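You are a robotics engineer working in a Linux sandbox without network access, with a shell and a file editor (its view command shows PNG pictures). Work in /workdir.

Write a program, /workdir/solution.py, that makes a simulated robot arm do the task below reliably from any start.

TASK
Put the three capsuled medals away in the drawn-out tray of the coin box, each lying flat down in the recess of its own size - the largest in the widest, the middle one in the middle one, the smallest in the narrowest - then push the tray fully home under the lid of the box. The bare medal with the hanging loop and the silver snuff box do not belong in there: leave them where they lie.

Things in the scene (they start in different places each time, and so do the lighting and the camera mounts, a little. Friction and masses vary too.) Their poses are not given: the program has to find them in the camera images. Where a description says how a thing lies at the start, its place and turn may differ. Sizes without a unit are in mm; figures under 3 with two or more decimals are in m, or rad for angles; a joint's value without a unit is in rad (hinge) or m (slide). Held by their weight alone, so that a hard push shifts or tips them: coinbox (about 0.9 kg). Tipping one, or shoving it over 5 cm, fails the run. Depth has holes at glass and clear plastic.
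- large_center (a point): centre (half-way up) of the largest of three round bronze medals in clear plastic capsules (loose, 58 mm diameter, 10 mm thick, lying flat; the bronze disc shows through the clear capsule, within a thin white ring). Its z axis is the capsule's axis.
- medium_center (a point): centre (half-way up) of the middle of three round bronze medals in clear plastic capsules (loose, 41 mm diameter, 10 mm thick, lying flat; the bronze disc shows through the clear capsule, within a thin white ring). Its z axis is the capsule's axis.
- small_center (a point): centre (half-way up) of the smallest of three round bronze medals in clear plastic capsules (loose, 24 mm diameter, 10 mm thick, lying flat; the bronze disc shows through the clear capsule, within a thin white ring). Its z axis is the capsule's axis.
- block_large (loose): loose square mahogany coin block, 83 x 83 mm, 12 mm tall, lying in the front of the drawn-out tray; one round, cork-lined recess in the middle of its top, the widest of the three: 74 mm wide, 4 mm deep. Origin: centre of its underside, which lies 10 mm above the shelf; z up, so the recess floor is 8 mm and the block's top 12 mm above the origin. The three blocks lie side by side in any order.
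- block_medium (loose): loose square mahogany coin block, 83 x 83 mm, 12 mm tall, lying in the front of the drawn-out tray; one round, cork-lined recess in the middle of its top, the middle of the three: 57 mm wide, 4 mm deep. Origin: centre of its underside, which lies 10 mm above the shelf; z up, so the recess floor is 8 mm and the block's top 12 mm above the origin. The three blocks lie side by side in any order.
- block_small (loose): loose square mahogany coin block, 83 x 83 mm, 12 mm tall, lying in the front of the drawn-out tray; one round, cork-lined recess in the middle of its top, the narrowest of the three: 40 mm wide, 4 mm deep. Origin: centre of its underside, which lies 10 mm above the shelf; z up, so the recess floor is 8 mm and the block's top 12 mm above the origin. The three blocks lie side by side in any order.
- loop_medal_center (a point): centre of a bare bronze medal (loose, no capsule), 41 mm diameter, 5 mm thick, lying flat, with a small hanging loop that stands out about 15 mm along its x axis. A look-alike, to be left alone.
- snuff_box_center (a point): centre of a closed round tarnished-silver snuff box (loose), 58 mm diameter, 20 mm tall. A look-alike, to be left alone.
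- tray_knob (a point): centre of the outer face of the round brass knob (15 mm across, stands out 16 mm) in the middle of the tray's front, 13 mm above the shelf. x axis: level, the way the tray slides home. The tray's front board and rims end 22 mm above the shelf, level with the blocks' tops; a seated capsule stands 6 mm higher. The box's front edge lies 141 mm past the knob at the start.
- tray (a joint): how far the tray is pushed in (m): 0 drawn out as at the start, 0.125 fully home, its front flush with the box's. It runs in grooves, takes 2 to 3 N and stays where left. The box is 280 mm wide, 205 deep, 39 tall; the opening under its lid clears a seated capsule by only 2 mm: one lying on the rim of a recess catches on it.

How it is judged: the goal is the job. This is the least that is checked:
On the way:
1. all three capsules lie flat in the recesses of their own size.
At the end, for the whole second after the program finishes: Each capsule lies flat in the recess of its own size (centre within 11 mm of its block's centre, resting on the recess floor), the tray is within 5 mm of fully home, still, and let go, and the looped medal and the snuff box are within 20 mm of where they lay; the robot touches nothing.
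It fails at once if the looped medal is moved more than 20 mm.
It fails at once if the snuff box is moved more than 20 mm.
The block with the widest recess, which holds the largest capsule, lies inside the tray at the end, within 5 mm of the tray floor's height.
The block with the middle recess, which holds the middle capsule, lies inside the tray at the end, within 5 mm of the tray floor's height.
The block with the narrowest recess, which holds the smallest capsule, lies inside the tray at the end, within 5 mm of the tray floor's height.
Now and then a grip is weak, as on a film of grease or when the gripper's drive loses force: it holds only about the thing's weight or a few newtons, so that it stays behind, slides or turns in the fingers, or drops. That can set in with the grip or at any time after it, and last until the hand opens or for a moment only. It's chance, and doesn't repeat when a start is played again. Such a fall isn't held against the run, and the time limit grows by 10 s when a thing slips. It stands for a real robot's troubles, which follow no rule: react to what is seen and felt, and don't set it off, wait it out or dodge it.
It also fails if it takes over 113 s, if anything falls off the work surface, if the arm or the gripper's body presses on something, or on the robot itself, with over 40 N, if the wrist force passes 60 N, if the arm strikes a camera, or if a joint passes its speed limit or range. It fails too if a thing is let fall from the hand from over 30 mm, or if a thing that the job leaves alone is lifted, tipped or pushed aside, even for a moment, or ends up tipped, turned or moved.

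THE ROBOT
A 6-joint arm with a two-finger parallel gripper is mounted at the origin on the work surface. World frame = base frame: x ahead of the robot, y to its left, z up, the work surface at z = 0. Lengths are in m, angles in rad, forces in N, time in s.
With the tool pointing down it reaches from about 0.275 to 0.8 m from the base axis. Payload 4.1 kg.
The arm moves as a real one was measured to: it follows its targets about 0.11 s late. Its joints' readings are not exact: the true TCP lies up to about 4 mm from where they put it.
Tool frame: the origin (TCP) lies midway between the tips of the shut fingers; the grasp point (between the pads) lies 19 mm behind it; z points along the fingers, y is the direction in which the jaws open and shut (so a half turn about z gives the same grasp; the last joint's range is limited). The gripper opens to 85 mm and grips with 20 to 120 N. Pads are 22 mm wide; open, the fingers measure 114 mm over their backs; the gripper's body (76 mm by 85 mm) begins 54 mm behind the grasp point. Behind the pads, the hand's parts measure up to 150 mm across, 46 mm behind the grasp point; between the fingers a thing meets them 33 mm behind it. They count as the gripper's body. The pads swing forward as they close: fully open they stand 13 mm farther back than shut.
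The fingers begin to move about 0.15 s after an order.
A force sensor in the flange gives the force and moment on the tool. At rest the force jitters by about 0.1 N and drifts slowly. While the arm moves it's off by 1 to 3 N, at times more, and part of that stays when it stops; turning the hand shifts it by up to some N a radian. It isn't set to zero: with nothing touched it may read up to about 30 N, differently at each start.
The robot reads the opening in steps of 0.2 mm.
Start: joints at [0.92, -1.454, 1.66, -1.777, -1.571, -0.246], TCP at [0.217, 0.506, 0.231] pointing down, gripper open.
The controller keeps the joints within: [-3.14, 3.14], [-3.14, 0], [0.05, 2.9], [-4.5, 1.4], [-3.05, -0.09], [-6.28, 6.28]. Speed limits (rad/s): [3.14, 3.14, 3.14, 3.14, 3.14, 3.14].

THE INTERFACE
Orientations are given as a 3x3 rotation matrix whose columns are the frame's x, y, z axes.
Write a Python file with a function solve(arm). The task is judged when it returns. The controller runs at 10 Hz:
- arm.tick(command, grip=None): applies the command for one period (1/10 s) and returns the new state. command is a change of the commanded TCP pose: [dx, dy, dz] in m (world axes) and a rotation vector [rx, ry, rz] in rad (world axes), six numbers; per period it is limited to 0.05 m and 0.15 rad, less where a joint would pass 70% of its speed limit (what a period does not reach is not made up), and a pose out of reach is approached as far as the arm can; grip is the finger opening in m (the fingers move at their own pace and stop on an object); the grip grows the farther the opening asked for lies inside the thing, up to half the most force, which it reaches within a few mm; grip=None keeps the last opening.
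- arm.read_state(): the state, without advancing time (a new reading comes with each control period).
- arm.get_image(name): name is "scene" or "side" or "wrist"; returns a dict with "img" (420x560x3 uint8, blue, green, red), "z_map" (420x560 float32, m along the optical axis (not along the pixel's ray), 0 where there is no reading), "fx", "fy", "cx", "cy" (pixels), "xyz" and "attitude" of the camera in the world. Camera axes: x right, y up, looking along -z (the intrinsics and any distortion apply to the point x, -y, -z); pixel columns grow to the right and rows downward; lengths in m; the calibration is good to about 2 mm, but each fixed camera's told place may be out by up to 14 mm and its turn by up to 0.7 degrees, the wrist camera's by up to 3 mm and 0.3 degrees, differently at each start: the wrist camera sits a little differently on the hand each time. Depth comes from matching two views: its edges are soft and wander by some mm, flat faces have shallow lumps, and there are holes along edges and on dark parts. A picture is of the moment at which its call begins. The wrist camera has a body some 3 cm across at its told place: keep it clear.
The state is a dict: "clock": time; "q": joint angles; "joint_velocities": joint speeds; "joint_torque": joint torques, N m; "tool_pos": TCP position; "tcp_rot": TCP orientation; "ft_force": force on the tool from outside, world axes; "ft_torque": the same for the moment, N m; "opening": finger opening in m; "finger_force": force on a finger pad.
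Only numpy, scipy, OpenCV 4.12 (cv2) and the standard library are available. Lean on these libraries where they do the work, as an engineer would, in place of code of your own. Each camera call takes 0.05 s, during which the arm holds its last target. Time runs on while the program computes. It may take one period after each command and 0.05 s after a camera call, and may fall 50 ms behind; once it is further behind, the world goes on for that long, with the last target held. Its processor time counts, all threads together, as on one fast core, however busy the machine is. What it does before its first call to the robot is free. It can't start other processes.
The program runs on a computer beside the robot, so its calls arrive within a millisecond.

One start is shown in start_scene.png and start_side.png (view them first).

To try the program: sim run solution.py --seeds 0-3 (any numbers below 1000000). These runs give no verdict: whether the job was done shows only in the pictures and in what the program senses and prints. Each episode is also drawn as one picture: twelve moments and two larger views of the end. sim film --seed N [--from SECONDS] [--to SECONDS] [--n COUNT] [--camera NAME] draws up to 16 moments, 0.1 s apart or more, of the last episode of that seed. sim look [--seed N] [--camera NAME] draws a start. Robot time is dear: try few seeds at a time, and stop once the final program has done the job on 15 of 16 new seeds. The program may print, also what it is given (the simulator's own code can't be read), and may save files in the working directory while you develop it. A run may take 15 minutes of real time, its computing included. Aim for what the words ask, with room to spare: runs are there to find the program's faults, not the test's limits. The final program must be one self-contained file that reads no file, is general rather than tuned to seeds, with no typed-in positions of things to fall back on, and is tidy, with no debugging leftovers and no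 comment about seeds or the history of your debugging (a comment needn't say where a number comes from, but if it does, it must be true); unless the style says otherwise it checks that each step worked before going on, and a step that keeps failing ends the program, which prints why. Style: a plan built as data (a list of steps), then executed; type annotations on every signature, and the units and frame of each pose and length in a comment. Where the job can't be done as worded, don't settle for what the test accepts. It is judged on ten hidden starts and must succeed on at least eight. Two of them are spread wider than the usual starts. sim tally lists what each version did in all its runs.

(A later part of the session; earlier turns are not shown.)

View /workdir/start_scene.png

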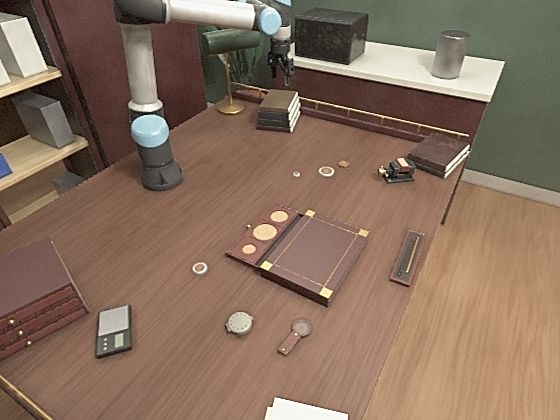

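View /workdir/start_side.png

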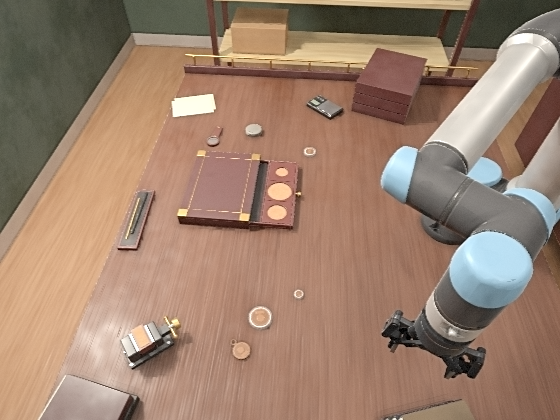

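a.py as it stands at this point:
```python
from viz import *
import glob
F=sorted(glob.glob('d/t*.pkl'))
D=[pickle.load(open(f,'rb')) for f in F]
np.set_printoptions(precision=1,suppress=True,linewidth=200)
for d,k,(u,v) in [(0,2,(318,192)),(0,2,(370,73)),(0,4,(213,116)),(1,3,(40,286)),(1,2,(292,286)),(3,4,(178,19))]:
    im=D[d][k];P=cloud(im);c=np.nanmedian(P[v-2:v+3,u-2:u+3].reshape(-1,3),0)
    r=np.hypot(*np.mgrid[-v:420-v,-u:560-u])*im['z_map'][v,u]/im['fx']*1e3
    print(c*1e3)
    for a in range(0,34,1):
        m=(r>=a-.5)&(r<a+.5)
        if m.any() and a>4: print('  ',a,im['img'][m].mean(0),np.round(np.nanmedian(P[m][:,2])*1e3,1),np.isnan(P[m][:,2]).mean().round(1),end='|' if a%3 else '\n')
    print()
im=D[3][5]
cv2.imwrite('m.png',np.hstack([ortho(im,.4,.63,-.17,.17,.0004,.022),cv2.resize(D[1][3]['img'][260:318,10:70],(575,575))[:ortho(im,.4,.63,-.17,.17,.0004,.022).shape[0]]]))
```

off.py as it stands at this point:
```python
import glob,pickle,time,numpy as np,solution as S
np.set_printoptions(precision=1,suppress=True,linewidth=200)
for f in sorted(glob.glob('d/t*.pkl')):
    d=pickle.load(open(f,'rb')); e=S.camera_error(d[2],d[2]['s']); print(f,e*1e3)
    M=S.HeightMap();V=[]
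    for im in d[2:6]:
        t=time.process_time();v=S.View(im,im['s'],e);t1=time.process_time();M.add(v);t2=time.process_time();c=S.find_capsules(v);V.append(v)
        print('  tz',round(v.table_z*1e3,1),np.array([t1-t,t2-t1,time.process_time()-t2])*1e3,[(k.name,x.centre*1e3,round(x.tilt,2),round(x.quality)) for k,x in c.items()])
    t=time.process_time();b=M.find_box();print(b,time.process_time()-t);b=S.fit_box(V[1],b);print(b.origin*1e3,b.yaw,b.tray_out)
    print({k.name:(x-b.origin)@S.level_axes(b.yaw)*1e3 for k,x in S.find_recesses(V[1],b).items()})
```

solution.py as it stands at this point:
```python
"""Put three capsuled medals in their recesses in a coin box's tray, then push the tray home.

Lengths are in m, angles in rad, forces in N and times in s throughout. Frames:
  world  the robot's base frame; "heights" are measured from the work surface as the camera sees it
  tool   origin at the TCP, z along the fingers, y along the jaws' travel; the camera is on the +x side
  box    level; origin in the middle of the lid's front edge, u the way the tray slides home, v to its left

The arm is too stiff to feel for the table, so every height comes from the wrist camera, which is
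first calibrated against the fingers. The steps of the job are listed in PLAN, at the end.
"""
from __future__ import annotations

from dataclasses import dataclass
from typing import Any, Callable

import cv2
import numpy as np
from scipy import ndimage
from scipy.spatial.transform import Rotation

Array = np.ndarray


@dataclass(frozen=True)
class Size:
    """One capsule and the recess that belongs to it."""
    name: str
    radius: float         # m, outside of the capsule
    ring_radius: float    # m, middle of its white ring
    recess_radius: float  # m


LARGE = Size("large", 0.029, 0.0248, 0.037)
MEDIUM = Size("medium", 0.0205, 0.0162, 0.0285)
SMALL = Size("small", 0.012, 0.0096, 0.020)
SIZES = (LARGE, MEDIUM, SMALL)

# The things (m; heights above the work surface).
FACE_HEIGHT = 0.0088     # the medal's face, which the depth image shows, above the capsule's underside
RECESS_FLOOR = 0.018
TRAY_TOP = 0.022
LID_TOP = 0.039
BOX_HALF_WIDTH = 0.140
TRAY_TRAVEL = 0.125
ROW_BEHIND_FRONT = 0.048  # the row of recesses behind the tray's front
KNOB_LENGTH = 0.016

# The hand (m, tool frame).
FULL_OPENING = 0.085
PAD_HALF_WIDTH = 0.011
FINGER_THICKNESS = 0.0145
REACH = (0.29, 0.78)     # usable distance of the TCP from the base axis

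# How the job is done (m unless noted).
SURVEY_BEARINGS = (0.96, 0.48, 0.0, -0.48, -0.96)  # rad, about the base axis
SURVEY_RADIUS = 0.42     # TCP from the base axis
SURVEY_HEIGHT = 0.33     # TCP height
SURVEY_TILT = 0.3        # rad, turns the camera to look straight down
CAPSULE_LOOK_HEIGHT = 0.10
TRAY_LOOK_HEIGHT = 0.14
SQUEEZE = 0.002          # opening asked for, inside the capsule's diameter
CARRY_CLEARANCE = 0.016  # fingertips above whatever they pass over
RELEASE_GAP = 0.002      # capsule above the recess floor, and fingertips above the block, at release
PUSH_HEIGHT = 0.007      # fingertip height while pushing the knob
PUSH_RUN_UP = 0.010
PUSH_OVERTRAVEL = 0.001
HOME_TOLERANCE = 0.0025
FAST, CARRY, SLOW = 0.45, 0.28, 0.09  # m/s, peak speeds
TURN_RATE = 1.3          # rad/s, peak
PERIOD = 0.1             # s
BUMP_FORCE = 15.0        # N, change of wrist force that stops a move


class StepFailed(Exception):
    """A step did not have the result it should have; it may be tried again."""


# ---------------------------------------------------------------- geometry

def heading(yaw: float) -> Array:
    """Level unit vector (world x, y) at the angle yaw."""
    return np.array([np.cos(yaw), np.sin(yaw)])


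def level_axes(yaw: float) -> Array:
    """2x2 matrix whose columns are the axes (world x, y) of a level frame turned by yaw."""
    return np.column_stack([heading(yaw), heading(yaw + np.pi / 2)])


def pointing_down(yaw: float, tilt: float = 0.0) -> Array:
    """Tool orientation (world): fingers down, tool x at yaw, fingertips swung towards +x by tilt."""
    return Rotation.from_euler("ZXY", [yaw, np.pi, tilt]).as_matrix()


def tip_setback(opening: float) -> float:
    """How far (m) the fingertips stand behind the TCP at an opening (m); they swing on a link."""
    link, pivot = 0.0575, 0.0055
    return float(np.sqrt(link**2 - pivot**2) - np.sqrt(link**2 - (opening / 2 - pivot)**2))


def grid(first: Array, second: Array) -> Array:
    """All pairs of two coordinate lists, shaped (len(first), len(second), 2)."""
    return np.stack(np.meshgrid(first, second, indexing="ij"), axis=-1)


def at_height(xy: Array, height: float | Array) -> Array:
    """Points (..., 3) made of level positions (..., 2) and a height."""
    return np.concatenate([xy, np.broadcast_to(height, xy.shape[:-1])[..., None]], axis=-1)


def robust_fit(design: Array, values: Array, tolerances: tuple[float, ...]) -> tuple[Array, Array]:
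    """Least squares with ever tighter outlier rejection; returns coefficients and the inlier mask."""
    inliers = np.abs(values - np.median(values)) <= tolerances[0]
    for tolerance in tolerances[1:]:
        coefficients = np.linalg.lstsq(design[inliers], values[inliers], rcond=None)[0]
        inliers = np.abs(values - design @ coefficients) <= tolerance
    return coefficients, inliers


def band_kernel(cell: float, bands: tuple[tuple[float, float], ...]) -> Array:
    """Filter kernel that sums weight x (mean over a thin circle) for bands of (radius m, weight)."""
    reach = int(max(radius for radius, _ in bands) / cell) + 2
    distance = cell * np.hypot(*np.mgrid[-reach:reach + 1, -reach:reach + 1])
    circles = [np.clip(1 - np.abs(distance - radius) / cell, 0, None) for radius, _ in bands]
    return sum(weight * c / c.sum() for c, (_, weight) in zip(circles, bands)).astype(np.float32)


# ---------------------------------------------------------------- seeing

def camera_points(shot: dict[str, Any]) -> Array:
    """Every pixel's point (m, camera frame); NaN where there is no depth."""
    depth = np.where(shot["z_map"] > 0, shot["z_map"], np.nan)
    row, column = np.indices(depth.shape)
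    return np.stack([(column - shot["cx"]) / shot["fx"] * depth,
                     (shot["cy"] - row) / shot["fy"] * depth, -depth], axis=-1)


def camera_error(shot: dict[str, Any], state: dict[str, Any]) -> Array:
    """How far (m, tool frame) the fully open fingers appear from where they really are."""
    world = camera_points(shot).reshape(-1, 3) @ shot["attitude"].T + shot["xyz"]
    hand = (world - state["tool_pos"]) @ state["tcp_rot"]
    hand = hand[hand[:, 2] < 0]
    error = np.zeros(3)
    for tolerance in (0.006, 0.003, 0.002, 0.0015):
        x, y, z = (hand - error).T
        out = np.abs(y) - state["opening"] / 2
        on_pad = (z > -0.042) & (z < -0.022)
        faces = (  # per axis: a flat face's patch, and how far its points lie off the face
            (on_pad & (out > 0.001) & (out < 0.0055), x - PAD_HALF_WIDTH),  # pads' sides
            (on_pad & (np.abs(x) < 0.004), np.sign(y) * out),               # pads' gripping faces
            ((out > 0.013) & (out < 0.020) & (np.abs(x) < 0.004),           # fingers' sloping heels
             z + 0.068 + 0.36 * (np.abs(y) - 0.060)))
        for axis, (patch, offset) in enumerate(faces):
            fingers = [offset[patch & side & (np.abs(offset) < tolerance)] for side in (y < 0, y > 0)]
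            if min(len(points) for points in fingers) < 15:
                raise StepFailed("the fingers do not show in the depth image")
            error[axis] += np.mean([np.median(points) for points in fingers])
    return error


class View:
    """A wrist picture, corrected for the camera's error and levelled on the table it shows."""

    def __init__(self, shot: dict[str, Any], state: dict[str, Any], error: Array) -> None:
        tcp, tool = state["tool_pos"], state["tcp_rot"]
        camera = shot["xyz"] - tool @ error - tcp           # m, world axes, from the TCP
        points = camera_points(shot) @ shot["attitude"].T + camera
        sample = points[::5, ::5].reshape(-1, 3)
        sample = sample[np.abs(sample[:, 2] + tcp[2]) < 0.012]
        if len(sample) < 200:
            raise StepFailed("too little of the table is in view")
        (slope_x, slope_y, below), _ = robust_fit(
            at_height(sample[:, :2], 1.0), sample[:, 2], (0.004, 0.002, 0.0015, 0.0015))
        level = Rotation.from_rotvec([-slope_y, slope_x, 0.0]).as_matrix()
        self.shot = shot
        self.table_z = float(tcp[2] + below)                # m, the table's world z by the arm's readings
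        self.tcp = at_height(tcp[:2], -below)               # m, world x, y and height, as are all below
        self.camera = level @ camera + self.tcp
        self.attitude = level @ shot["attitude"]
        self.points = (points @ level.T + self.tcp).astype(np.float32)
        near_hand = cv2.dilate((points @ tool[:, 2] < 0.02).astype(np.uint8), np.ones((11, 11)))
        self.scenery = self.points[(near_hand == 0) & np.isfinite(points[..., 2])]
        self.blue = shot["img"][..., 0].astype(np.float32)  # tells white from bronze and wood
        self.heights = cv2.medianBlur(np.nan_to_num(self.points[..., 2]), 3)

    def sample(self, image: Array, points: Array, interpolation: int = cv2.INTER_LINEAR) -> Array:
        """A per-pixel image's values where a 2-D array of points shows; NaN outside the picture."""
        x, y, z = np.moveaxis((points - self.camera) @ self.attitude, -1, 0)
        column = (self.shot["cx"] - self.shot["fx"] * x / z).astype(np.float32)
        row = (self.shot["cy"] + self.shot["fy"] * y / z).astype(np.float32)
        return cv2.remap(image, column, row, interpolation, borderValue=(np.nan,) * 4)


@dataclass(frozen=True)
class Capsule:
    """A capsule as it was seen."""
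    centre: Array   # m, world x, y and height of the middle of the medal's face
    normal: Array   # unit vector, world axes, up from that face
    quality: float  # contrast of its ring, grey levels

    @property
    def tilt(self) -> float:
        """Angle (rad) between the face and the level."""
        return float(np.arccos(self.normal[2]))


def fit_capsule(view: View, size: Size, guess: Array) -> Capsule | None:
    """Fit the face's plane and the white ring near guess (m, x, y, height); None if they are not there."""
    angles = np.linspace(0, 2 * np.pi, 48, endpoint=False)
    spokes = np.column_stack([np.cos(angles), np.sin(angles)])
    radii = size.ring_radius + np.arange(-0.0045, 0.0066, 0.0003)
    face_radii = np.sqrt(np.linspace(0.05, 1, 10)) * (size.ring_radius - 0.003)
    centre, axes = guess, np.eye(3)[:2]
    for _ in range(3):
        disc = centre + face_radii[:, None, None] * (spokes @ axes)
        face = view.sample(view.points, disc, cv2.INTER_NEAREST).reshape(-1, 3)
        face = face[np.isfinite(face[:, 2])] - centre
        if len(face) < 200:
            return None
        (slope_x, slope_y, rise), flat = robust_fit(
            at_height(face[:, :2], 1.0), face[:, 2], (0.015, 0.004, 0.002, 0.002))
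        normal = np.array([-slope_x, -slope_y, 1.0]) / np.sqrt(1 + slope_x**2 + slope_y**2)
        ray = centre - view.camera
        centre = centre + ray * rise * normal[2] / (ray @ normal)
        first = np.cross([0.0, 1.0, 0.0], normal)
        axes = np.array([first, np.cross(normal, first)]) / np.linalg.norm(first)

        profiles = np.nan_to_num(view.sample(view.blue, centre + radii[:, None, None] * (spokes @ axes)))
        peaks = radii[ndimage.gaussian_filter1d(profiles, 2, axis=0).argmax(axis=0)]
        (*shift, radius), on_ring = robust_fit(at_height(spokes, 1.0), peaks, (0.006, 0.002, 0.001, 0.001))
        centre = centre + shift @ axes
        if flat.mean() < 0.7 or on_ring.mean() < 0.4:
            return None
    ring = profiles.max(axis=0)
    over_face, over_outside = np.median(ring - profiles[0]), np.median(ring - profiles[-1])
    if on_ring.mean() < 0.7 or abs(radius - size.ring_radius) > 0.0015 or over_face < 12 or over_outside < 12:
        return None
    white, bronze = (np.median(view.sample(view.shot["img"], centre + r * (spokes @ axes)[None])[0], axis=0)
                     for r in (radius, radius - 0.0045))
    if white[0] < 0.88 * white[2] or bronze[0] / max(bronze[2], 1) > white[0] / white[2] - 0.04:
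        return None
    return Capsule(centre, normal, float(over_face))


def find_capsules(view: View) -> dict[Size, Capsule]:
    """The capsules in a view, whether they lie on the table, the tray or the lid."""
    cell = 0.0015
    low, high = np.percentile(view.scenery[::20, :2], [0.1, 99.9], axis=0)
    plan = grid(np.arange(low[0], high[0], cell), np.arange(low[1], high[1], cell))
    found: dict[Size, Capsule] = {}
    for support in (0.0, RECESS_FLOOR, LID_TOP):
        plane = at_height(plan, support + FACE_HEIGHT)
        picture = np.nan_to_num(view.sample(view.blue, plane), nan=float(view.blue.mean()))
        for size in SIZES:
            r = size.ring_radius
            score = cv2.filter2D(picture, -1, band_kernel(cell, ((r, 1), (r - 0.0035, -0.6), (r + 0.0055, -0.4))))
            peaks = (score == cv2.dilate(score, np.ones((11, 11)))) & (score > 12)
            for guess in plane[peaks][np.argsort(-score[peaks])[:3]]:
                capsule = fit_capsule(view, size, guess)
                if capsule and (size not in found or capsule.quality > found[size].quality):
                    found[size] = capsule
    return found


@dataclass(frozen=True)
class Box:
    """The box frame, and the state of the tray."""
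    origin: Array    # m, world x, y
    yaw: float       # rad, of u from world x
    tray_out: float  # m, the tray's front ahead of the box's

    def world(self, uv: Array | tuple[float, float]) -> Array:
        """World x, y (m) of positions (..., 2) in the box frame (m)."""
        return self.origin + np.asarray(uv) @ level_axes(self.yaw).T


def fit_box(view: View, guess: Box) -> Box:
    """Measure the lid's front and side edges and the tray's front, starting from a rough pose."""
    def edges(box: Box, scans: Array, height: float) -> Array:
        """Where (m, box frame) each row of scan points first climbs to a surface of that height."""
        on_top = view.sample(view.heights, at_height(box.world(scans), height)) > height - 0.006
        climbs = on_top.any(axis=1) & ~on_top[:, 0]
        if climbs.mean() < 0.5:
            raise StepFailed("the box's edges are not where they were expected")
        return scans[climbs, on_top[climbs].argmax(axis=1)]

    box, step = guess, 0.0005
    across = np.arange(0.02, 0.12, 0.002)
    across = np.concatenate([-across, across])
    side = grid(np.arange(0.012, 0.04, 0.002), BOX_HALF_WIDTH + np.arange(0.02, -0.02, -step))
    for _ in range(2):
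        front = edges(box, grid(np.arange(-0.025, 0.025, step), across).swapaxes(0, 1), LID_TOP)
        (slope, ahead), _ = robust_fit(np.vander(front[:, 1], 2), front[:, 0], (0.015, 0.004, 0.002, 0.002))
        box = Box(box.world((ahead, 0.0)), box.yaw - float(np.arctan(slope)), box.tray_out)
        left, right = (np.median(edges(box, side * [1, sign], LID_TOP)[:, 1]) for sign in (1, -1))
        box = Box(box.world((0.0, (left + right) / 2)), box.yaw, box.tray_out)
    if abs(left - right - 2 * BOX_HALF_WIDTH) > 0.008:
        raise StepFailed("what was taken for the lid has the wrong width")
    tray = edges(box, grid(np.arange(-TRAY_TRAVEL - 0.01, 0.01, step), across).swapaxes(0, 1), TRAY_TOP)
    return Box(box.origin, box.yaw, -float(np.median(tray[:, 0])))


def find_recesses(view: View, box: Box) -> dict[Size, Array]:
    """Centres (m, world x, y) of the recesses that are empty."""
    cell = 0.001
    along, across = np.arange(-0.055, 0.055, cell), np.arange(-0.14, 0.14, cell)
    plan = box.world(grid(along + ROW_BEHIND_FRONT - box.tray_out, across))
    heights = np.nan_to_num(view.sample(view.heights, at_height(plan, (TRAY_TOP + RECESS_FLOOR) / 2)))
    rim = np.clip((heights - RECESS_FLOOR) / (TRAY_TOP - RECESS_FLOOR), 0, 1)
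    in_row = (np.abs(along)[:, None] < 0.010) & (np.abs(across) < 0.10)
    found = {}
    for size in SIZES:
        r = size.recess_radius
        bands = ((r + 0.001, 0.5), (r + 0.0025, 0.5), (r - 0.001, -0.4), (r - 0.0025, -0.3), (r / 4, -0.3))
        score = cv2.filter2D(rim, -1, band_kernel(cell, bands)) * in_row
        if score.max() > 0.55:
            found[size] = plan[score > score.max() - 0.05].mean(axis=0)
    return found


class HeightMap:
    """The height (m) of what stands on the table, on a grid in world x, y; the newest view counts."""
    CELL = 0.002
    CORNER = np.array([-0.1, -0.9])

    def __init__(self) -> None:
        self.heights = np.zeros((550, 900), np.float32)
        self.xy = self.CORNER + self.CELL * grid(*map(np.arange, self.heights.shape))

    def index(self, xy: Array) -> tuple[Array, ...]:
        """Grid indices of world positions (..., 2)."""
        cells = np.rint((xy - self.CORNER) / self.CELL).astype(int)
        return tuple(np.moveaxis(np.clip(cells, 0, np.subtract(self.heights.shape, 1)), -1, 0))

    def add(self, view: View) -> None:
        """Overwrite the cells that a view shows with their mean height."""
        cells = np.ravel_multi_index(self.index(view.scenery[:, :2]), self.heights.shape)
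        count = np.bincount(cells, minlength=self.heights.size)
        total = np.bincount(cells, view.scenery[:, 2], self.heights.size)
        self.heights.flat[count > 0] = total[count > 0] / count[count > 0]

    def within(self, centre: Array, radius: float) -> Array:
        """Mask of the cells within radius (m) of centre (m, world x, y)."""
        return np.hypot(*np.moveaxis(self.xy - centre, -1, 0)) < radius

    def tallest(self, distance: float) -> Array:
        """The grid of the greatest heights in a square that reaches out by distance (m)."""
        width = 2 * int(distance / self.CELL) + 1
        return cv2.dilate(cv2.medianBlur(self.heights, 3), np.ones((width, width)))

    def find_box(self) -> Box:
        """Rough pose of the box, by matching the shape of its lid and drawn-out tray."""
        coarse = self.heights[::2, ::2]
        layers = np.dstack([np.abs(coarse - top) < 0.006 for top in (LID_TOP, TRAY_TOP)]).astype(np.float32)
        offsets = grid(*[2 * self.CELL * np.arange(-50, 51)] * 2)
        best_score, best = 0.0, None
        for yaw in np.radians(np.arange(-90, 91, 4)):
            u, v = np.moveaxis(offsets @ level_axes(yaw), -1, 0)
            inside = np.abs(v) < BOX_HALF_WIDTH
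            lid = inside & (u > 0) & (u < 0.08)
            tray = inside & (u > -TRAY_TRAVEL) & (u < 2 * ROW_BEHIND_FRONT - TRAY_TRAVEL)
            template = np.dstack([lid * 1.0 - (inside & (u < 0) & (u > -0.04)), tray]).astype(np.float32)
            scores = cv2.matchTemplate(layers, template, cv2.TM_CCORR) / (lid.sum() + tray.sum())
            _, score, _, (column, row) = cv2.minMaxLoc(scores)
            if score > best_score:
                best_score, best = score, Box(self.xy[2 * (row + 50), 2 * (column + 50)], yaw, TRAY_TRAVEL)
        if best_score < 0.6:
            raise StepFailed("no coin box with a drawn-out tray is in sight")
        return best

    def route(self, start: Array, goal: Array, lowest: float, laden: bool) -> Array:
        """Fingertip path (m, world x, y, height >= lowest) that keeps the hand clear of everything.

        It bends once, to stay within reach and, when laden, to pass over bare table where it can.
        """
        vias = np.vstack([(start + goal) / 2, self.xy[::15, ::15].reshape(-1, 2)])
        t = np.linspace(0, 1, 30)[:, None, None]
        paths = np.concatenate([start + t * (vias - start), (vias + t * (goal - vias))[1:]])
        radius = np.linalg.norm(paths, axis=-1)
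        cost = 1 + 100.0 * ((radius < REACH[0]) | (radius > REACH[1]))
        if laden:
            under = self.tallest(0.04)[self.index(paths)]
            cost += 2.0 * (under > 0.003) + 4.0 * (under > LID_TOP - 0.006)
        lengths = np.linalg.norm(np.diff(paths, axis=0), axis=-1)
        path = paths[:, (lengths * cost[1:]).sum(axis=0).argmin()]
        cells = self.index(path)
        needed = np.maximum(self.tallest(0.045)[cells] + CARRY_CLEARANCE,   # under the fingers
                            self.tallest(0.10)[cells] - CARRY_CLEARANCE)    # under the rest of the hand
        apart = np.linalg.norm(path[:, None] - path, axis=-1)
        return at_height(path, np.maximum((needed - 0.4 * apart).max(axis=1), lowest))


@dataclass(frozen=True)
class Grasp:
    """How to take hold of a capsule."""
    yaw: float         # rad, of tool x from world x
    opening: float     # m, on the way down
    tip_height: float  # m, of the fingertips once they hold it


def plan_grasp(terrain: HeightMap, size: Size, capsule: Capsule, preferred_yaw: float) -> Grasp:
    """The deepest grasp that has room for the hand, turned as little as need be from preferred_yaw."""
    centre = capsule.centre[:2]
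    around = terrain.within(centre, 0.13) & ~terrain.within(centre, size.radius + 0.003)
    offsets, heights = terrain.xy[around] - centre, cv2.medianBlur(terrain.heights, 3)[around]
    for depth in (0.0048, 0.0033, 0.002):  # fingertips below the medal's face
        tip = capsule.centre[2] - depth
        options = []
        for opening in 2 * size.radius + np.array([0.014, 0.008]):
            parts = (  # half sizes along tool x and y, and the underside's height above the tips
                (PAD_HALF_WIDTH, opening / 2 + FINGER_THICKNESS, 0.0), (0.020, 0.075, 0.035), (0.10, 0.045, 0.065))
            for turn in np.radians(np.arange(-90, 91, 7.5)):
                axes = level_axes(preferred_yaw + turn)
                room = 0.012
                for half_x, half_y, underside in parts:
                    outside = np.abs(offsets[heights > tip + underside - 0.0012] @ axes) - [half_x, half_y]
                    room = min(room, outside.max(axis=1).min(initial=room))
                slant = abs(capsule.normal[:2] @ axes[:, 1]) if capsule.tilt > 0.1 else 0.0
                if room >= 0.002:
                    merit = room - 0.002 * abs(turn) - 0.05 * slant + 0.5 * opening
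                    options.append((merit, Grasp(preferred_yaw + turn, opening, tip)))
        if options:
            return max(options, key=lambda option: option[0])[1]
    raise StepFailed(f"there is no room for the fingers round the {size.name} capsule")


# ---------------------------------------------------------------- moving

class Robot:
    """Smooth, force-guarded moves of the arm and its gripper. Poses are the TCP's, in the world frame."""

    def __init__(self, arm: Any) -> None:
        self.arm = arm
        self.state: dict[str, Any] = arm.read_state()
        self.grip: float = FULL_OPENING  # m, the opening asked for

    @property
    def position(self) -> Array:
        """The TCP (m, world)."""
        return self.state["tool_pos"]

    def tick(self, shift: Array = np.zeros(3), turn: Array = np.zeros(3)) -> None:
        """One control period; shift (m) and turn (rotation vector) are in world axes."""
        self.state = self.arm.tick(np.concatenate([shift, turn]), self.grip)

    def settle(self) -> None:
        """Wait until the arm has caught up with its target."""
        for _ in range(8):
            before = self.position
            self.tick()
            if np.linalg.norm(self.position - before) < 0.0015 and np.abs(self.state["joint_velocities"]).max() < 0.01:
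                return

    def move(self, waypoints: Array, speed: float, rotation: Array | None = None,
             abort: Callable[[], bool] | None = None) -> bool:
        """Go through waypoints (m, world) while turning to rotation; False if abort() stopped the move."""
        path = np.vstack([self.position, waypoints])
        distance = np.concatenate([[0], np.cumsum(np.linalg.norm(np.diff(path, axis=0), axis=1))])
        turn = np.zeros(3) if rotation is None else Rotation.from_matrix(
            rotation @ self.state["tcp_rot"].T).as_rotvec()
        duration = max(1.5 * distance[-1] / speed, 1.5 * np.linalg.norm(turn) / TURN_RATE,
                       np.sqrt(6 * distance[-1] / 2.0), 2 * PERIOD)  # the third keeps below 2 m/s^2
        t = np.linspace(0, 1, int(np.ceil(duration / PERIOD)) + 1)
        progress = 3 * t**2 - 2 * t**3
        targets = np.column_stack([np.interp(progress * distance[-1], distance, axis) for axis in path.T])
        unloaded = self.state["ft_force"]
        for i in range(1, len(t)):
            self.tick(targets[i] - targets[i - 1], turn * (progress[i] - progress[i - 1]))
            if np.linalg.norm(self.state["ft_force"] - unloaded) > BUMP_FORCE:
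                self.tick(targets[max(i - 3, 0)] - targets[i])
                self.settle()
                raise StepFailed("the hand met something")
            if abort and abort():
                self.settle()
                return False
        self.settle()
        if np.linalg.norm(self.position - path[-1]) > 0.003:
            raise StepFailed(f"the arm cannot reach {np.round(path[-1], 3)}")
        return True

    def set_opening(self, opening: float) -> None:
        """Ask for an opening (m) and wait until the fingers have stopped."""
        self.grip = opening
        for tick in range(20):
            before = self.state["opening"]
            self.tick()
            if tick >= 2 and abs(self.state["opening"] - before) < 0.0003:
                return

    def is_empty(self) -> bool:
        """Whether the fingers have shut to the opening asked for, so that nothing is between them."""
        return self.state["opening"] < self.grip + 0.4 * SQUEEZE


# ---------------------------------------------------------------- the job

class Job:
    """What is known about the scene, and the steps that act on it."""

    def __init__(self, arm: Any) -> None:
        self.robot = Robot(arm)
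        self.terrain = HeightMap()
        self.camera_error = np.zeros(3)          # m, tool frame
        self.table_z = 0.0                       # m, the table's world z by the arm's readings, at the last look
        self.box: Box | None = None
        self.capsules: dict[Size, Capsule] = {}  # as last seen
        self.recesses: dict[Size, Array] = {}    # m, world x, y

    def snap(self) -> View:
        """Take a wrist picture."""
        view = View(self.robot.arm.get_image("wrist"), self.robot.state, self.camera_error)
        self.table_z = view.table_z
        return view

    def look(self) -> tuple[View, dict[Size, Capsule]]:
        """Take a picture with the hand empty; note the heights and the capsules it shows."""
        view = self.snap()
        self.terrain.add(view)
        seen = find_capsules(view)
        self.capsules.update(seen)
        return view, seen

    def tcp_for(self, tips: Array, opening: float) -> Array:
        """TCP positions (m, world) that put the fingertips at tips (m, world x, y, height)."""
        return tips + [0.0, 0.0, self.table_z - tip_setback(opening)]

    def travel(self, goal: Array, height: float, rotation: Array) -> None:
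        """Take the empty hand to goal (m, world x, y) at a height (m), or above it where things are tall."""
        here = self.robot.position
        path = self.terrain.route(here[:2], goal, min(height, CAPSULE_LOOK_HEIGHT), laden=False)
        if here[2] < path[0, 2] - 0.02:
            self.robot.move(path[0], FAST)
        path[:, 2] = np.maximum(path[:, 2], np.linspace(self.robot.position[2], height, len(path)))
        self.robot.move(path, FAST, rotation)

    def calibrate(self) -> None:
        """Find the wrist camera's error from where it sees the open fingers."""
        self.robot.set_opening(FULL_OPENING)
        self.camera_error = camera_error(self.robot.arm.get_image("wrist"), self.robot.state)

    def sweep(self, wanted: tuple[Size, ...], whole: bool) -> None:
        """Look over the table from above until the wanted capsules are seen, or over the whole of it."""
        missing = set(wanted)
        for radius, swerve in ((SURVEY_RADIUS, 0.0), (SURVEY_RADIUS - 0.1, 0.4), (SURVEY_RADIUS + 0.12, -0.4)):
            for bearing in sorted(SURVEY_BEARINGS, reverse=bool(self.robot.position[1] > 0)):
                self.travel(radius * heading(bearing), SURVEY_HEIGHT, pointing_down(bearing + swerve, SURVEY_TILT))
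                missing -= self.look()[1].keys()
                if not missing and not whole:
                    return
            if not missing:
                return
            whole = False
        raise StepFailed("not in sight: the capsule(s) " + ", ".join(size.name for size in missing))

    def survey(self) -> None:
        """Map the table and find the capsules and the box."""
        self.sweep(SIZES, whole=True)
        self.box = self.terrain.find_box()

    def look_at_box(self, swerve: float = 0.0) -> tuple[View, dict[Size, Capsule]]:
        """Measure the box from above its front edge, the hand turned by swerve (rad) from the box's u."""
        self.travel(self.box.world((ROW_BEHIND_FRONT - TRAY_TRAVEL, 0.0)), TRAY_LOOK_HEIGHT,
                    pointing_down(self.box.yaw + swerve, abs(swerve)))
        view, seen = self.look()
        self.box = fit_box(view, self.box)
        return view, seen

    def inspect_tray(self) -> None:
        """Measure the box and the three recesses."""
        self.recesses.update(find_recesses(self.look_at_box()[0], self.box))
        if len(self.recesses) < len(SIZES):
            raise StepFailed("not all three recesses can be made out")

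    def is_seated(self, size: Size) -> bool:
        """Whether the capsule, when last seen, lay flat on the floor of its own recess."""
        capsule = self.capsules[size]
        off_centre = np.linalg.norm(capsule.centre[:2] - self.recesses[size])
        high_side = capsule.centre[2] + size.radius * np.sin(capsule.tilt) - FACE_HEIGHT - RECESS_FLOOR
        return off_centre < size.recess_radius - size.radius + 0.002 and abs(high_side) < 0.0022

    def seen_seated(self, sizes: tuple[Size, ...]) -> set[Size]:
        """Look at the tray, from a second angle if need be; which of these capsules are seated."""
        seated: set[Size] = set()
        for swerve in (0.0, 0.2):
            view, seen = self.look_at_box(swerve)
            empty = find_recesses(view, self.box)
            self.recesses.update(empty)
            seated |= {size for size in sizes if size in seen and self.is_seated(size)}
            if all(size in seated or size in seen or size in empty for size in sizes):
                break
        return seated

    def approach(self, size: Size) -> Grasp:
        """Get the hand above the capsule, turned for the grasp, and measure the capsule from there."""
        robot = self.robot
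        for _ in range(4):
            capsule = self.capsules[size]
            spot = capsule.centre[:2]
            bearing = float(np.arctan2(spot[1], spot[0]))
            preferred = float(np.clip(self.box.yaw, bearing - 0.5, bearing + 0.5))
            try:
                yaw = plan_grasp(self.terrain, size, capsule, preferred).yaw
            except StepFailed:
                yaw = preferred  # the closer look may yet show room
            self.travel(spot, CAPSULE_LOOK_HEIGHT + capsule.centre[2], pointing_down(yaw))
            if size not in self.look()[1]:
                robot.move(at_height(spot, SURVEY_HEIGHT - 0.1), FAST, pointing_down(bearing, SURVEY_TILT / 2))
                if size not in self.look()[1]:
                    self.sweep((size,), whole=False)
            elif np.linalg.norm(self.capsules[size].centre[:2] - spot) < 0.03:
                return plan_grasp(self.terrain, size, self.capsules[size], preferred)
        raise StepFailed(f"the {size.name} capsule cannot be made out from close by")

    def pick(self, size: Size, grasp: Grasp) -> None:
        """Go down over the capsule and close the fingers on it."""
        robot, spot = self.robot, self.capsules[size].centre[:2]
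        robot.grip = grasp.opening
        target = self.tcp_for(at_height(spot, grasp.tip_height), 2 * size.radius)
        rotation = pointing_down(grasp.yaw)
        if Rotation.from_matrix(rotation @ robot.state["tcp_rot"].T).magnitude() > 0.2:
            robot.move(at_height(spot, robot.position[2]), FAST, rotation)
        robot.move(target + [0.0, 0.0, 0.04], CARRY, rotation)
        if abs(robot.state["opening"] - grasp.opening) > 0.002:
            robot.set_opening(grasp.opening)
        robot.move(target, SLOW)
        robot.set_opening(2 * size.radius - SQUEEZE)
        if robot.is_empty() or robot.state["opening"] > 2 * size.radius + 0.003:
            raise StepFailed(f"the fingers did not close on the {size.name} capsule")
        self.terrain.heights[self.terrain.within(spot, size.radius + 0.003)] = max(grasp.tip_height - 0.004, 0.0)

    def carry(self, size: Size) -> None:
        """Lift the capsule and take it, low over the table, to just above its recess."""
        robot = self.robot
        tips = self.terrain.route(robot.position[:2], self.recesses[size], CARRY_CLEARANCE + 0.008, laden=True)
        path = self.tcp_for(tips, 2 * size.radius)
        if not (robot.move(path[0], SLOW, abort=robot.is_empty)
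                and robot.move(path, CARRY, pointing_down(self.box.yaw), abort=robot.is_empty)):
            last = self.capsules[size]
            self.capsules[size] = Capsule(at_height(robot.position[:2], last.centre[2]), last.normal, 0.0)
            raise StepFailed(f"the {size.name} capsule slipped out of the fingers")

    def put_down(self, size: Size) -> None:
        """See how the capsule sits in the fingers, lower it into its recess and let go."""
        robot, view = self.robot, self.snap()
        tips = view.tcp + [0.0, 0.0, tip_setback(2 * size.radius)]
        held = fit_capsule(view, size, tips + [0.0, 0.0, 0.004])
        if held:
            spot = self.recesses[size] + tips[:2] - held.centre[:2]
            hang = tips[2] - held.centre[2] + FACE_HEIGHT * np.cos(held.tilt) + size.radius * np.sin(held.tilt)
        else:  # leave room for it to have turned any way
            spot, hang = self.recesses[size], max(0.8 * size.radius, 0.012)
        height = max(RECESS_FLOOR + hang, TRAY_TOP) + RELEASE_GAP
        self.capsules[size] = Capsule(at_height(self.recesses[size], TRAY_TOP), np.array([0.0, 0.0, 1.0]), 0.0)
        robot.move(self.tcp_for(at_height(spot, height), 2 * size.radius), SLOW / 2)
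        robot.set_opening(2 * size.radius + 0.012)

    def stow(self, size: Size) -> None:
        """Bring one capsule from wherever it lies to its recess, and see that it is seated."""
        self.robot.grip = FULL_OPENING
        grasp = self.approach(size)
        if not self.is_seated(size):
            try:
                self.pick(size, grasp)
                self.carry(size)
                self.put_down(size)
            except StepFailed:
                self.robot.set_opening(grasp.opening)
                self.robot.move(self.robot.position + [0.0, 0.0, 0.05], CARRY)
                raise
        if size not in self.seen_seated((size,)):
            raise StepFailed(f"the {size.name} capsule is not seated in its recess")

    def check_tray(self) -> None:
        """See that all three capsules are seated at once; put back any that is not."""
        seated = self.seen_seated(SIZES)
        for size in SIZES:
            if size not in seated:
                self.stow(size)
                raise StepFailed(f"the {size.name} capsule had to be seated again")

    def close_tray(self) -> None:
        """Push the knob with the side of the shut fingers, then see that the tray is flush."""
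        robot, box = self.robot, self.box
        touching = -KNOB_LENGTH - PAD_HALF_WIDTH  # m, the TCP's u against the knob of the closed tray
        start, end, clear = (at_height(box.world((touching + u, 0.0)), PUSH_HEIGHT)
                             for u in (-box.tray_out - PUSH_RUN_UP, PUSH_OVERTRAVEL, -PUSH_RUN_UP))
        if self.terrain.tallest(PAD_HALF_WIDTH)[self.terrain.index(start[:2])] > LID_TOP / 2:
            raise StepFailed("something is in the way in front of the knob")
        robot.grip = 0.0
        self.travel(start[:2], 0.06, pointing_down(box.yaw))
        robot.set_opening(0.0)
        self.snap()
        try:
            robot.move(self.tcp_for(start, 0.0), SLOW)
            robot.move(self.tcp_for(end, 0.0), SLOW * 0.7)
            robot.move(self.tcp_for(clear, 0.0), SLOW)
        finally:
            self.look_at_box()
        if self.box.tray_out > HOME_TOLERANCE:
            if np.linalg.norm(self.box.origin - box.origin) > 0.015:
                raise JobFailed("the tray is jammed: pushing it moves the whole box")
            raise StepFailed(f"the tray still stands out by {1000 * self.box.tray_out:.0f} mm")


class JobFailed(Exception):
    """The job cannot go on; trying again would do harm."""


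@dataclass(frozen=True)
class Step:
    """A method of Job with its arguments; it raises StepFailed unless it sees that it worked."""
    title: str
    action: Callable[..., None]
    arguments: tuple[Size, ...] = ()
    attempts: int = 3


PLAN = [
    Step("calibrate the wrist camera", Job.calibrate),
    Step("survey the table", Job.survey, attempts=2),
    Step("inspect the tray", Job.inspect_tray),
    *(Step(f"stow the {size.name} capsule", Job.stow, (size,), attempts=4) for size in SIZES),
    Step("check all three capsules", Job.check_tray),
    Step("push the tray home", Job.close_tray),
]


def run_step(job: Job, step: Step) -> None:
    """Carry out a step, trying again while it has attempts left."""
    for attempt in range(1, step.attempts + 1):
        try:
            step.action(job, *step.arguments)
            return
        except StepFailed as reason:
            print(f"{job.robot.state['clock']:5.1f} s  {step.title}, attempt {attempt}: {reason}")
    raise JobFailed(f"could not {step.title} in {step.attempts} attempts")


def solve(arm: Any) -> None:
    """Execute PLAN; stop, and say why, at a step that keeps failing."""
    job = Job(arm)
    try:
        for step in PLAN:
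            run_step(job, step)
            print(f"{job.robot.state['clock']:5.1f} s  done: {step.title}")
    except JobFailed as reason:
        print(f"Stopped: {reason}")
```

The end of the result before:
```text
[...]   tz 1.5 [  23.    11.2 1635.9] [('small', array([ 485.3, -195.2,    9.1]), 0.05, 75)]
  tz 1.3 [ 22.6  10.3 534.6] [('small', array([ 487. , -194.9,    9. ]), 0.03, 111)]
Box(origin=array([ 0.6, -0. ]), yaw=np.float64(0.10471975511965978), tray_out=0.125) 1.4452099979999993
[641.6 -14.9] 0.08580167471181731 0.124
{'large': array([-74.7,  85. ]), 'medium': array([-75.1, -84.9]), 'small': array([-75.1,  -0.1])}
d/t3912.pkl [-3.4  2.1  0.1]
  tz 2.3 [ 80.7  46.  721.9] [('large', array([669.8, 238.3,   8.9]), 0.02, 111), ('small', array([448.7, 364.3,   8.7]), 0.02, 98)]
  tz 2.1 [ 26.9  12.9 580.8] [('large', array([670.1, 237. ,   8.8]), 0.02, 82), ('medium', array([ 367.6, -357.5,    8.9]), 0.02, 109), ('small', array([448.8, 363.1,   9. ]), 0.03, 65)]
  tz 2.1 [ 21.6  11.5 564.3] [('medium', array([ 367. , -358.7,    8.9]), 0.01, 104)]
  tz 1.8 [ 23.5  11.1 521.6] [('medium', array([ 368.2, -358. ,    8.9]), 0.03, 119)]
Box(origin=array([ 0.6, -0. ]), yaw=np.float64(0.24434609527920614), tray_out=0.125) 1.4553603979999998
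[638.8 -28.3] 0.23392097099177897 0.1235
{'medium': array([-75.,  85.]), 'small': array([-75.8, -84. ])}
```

```bash
cd /workdir; cat > a.py <<'E'
import glob,pickle,time,cv2,numpy as np,solution as S,cProfile,pstats
d=pickle.load(open('d/t11277.pkl','rb')); e=S.camera_error(d[2],d[2]['s'])
v=S.View(d[3],d[3]['s'],e);M=S.HeightMap();M.add(v)
def f():
    S.find_capsules(v);M.find_box();M.route(np.array([.5,.3]),np.array([.5,0]),.02,True);S.plan_grasp(M,S.LARGE,S.find_capsules(v)[S.LARGE],0)
p=cProfile.Profile();p.runcall(f);pstats.Stats(p).sort_stats('tottime').print_stats(10)
b=S.fit_box(v,M.find_box())
plan=b.world(S.grid(np.arange(-.14,.02,.0004),np.arange(-.15,.15,.0004)))
h=v.sample(v.heights,S.at_height(plan,.02))
cv2.imwrite('m.png',np.vstack([cv2.applyColorMap(np.clip((h-.015)/.01*255,0,255).astype('u1'),cv2.COLORMAP_TURBO),v.sample(v.shot['img'],S.at_height(plan,.02))]))
E
python3 a.py | head -24
```

View /workdir/m.png

```text
         83212 function calls in 2.605 seconds

   Ordered by: internal time
   List reduced from 215 to 10 due to restriction <10>

   ncalls  tottime  percall  cumtime  percall filename:lineno(function)
       46    1.395    0.030    1.395    0.030 {matchTemplate}
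       18    0.875    0.049    0.875    0.049 {filter2D}
      264    0.042    0.000    0.061    0.000 /workdir/solution.py:186(sample)
       54    0.019    0.000    0.172    0.003 /workdir/solution.py:207(fit_capsule)
        1    0.017    0.017    1.426    1.426 /workdir/solution.py:351(find_box)
       21    0.017    0.001    0.017    0.001 {dilate}
        2    0.017    0.008    1.135    0.567 /workdir/solution.py:245(find_capsules)
        2    0.016    0.008    0.016    0.008 /workdir/solution.py:342(within)
      216    0.015    0.000    0.070    0.000 /workdir/solution.py:111(robust_fit)
```

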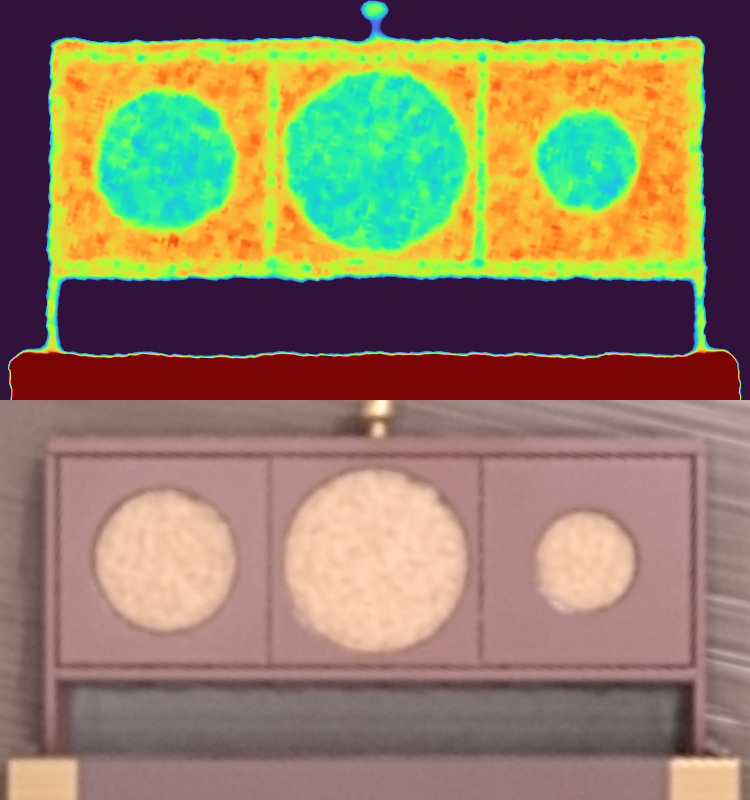

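```bash
cd /workdir; python3 - <<'E'
s=open('solution.py').read()
def rep(a,b):
    global s
    assert s.count(a)==1,a
    s=s.replace(a,b)
rep("from scipy import ndimage","from scipy import ndimage, signal")
rep("score = cv2.filter2D(picture, -1, band_kernel(cell, ((r, 1), (r - 0.0035, -0.6), (r + 0.0055, -0.4))))","score = band_filter(picture, cell, ((r, 1.0), (r - 0.0035, -0.6), (r + 0.0055, -0.4)))")
rep("score = cv2.filter2D(rim, -1, band_kernel(cell, bands)) * in_row","score = band_filter(rim, cell, bands) * in_row")
rep('''def band_kernel(cell: float, bands: tuple[tuple[float, float], ...]) -> Array:
    """Filter kernel that sums weight x (mean over a thin circle) for bands of (radius m, weight)."""''','''def band_filter(image: Array, cell: float, bands: tuple[tuple[float, float], ...]) -> Array:
    """Weighted sum of an image's means over circles round each cell (m); bands are (radius m, weight)."""''')
rep("    return sum(weight * c / c.sum() for c, (_, weight) in zip(circles, bands)).astype(np.float32)","    kernel = sum(weight * c / c.sum() for c, (_, weight) in zip(circles, bands))\n    return signal.fftconvolve(image - image.mean(), kernel.astype(np.float32), mode=\"same\")")
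rep("((r + 0.001, 0.5), (r + 0.0025, 0.5), (r - 0.001, -0.4), (r - 0.0025, -0.3), (r / 4, -0.3))","((r + 0.0012, 0.5), (r + 0.003, 0.5), (r - 0.0015, -0.4), (r - 0.0035, -0.4), (r / 4, -0.2))")
rep("score.max() > 0.55","score.max() > 0.4")
a=s.index("        coarse = self.heights[::2");b=s.index("        if best_score < 0.6")
s=s[:a]+'''        stride = 3
        lids, trays = (np.abs(self.heights[::stride, ::stride] - top) < 0.006 for top in (LID_TOP, TRAY_TOP))
        offsets = grid(*[stride * self.CELL * np.arange(-33, 34)] * 2)
        best_score, best = 0.0, None
        for yaw in np.radians(np.arange(-90, 91, 5)):
            u, v = np.moveaxis(offsets @ level_axes(yaw), -1, 0)
            inside = np.abs(v) < BOX_HALF_WIDTH
            lid = inside & (u > 0) & (u < 0.08)
            no_lid = inside & (u < 0) & (u > -0.04)
            tray = inside & (u > -TRAY_TRAVEL) & (u < 2 * ROW_BEHIND_FRONT - TRAY_TRAVEL)
            scores = sum(signal.correlate(np.float32(layer), np.float32(shape), "same", "fft")
                         for layer, shape in ((lids, 1.0 * lid - no_lid), (trays, tray))) / (lid | tray).sum()
            if scores.max() > best_score:
                origin = self.xy[::stride, ::stride].reshape(-1, 2)[scores.argmax()]
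                best_score, best = scores.max(), Box(origin, float(yaw), TRAY_TRAVEL)
'''+s[b:]
rep("    low, high = np.percentile(view.scenery[::20, :2], [0.1, 99.9], axis=0)\n","    ground = view.scenery[::20]\n    ground = ground[np.abs(ground[:, 2]) < 2 * LID_TOP, :2]\n    low, high = ground.min(axis=0), ground.max(axis=0)\n")
rep('''    job = Job(arm)
''','''    cv2.setNumThreads(1)
    job = Job(arm)
''')
open('solution.py','w').write(s)
E
python3 off.py
cat > dev.py <<'E'
import sys,pickle,os,numpy as np
sys.path.insert(0,'/workdir')
import solution as S
np.set_printoptions(precision=1,suppress=True,linewidth=200)
class P:
    def __init__(s,a): s.a=a;s.ims=[];s.log=[]
    def read_state(s): return s.a.read_state()
    def tick(s,c,g=None):
        st=s.a.tick(c,g); s.log.append((st,g)); return st
    def get_image(s,n):
        im=s.a.get_image(n); im['s']=s.a.read_state(); s.ims.append(im); return im
def wrap(name,after):
    f=getattr(S.Job,name)
    def g(j,*a):
        r=f(j,*a); after(j,r,*a); return r
    setattr(S.Job,name,g)
T=lambda j:round(j.robot.state['clock'],1)
wrap('pick',lambda j,r,s,g:print('   pick',T(j),s.name,j.capsules[s].centre*1e3,'yaw %.2f open %.0f tip %.1f'%(g.yaw,g.opening*1e3,g.tip_height*1e3),'w %.1f F %.1f'%(j.robot.state['opening']*1e3,j.robot.state['finger_force'])))
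wrap('seen_seated',lambda j,r,ss:print('   seat',T(j),[(s.name,(j.capsules[s].centre-[*j.recesses[s],0])*1e3,round(j.capsules[s].tilt,2)) for s in ss]))
wrap('look_at_box',lambda j,r,*a:print('   box',T(j),j.box.origin*1e3,round(j.box.yaw,3),round(j.box.tray_out*1e3,1)))
fc=S.fit_capsule
def fit(v,s,g):
    c=fc(v,s,g)
    if sys._getframe(1).f_code.co_name=='put_down': print('   held',c and ((c.centre-v.tcp)*1e3,round(c.tilt,2)))
    return c
S.fit_capsule=fit
def solve(arm):
    p=P(arm); tag=int(abs(arm.read_state()['ft_force'][1])*1000); print('tag',tag)
    try: S.solve(p)
    finally: pickle.dump((p.ims,p.log),open(f'/workdir/d/r{tag}.pkl','wb'))
E
```

```text
d/t11277.pkl [-2.2 -0.3 -0.9]
  tz 2.8 [192.  149.7 216.3] [('large', array([512.8, 284.2,   8.9]), 0.01, 90), ('medium', array([679. , 212.5,   8.8]), 0.02, 97)]
  tz 2.7 [ 22.5  11.3 226.1] [('large', array([511.3, 282.4,   8.8]), 0.01, 97), ('medium', array([677.8, 210.6,   8.7]), 0.02, 100), ('small', array([ 622.5, -286.8,    8.9]), 0.09, 77)]
  tz 2.7 [ 21.8  13.2 221.6] [('small', array([ 620.4, -288.4,    8.9]), 0.04, 83)]
  tz 2.2 [ 25.4  11.  171.8] []
Box(origin=array([ 0.6, -0. ]), yaw=0.2617993877991494, tray_out=0.125) 0.1499934249999999
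[595.6  -9.1] 0.23130803930265928 0.124
{'large': array([-75.9,   0.1]), 'medium': array([-75.9, -83.9]), 'small': array([-76. ,  84.7])}
d/t13237.pkl [0.8 2.4 1.3]
  tz 1.6 [ 81.5  10.6 142.8] [('medium', array([377.1, 321.4,   8.8]), 0.02, 107)]
  tz 1.4 [ 20.1   9.9 153.5] [('large', array([ 604.5, -294.1,    9. ]), 0.01, 106), ('medium', array([377.1, 320.7,   8.9]), 0.02, 20), ('small', array([ 447.9, -242.6,    9.1]), 0.09, 88)]
  tz 1.4 [ 21.7  10.2 162.9] [('large', array([ 604. , -294.5,    8.9]), 0.01, 101), ('small', array([ 447.3, -243.1,    8.8]), 0.09, 78)]
  tz 1.2 [ 21.2  10.3 128.3] [('small', array([ 448.4, -243. ,    8.9]), 0.03, 108)]
Box(origin=array([0.6, 0. ]), yaw=-0.5235987755982988, tray_out=0.125) 0.13665343100000005
[603.2  17.4] -0.4962890338071439 0.1245
{'large': array([-75.8,  85. ]), 'medium': array([-75.6,   0.1]), 'small': array([-75.6, -84.9])}
d/t1465.pkl [-0.8  1.8  2.1]
  tz 2.3 [ 81.8  46.3 311.4] [('large', array([488.1, 476. ,   8.8]), 0.0, 109), ('small', array([398.7, 400.8,   9.2]), 0.11, 93)]
  tz 2.1 [ 20.9  10.7 162.7] [('medium', array([ 408.9, -396.1,    8.9]), 0.03, 112)]
  tz 2.1 [ 21.9  10.1 156.1] [('medium', array([ 406.4, -397.2,    9. ]), 0.01, 97)]
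  tz 1.7 [ 22.   10.3 129.3] [('medium', array([ 408.9, -395.4,    8.9]), 0.02, 115)]
Box(origin=array([0.6, 0. ]), yaw=-0.2617993877991494, tray_out=0.125) 0.1266634299999998
[618.4   8.6] -0.2527328727866112 0.1235
{'large': array([-74.5, -84.3]), 'medium': array([-74.6,  -0.1]), 'small': array([-76.,  85.])}
d/t298.pkl [-1.   1.7 -1.4]
  tz 1.7 [ 93.9  34.2 275.2] [('large', array([462. , 529.5,   8.9]), 0.0, 100), ('medium', array([519.2, 176.9,   8.8]), 0.01, 101)]
  tz 1.5 [ 22.   10.8 147.5] [('medium', array([518., 176.,   9.]), 0.03, 89), ('small', array([ 487. , -194.7,    9.1]), 0.06, 96)]
  tz 1.5 [ 22.5  10.  149.3] [('small', array([ 485.3, -195.2,    9.1]), 0.05, 75)]
  tz 1.3 [ 21.    9.8 121. ] [('small', array([ 487. , -194.9,    9. ]), 0.03, 111)]
Box(origin=array([ 0.6, -0. ]), yaw=0.08726646259971647, tray_out=0.125) 0.14301731899999925
[641.6 -15. ] 0.08599724672172332 0.124
{'large': array([-74.7,  85. ]), 'medium': array([-75. , -84.7]), 'small': array([-75.,   0.])}
d/t3912.pkl [-3.4  2.1  0.1]
  tz 2.3 [ 81.   46.7 310.3] [('large', array([669.8, 238.3,   8.9]), 0.02, 111), ('small', array([448.7, 364.3,   8.7]), 0.02, 98)]
  tz 2.1 [ 20.7  10.2 169.7] [('large', array([670. , 237. ,   8.8]), 0.02, 82), ('medium', array([ 367.6, -357.5,    8.9]), 0.01, 109), ('small', array([448.8, 363.1,   9. ]), 0.05, 65)]
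  tz 2.1 [ 20.7  10.1 154.5] [('medium', array([ 367. , -358.7,    8.9]), 0.02, 104)]
  tz 1.8 [ 21.3  10.  125.4] [('medium', array([ 368.2, -358. ,    8.9]), 0.03, 119)]
Box(origin=array([ 0.6, -0. ]), yaw=0.2617993877991494, tray_out=0.125) 0.13583453599999906
[638.8 -28.4] 0.23401738837386662 0.1235
{'large': array([-75.,   1.]), 'medium': array([-75.,  85.]), 'small': array([-75.8, -84. ])}
```

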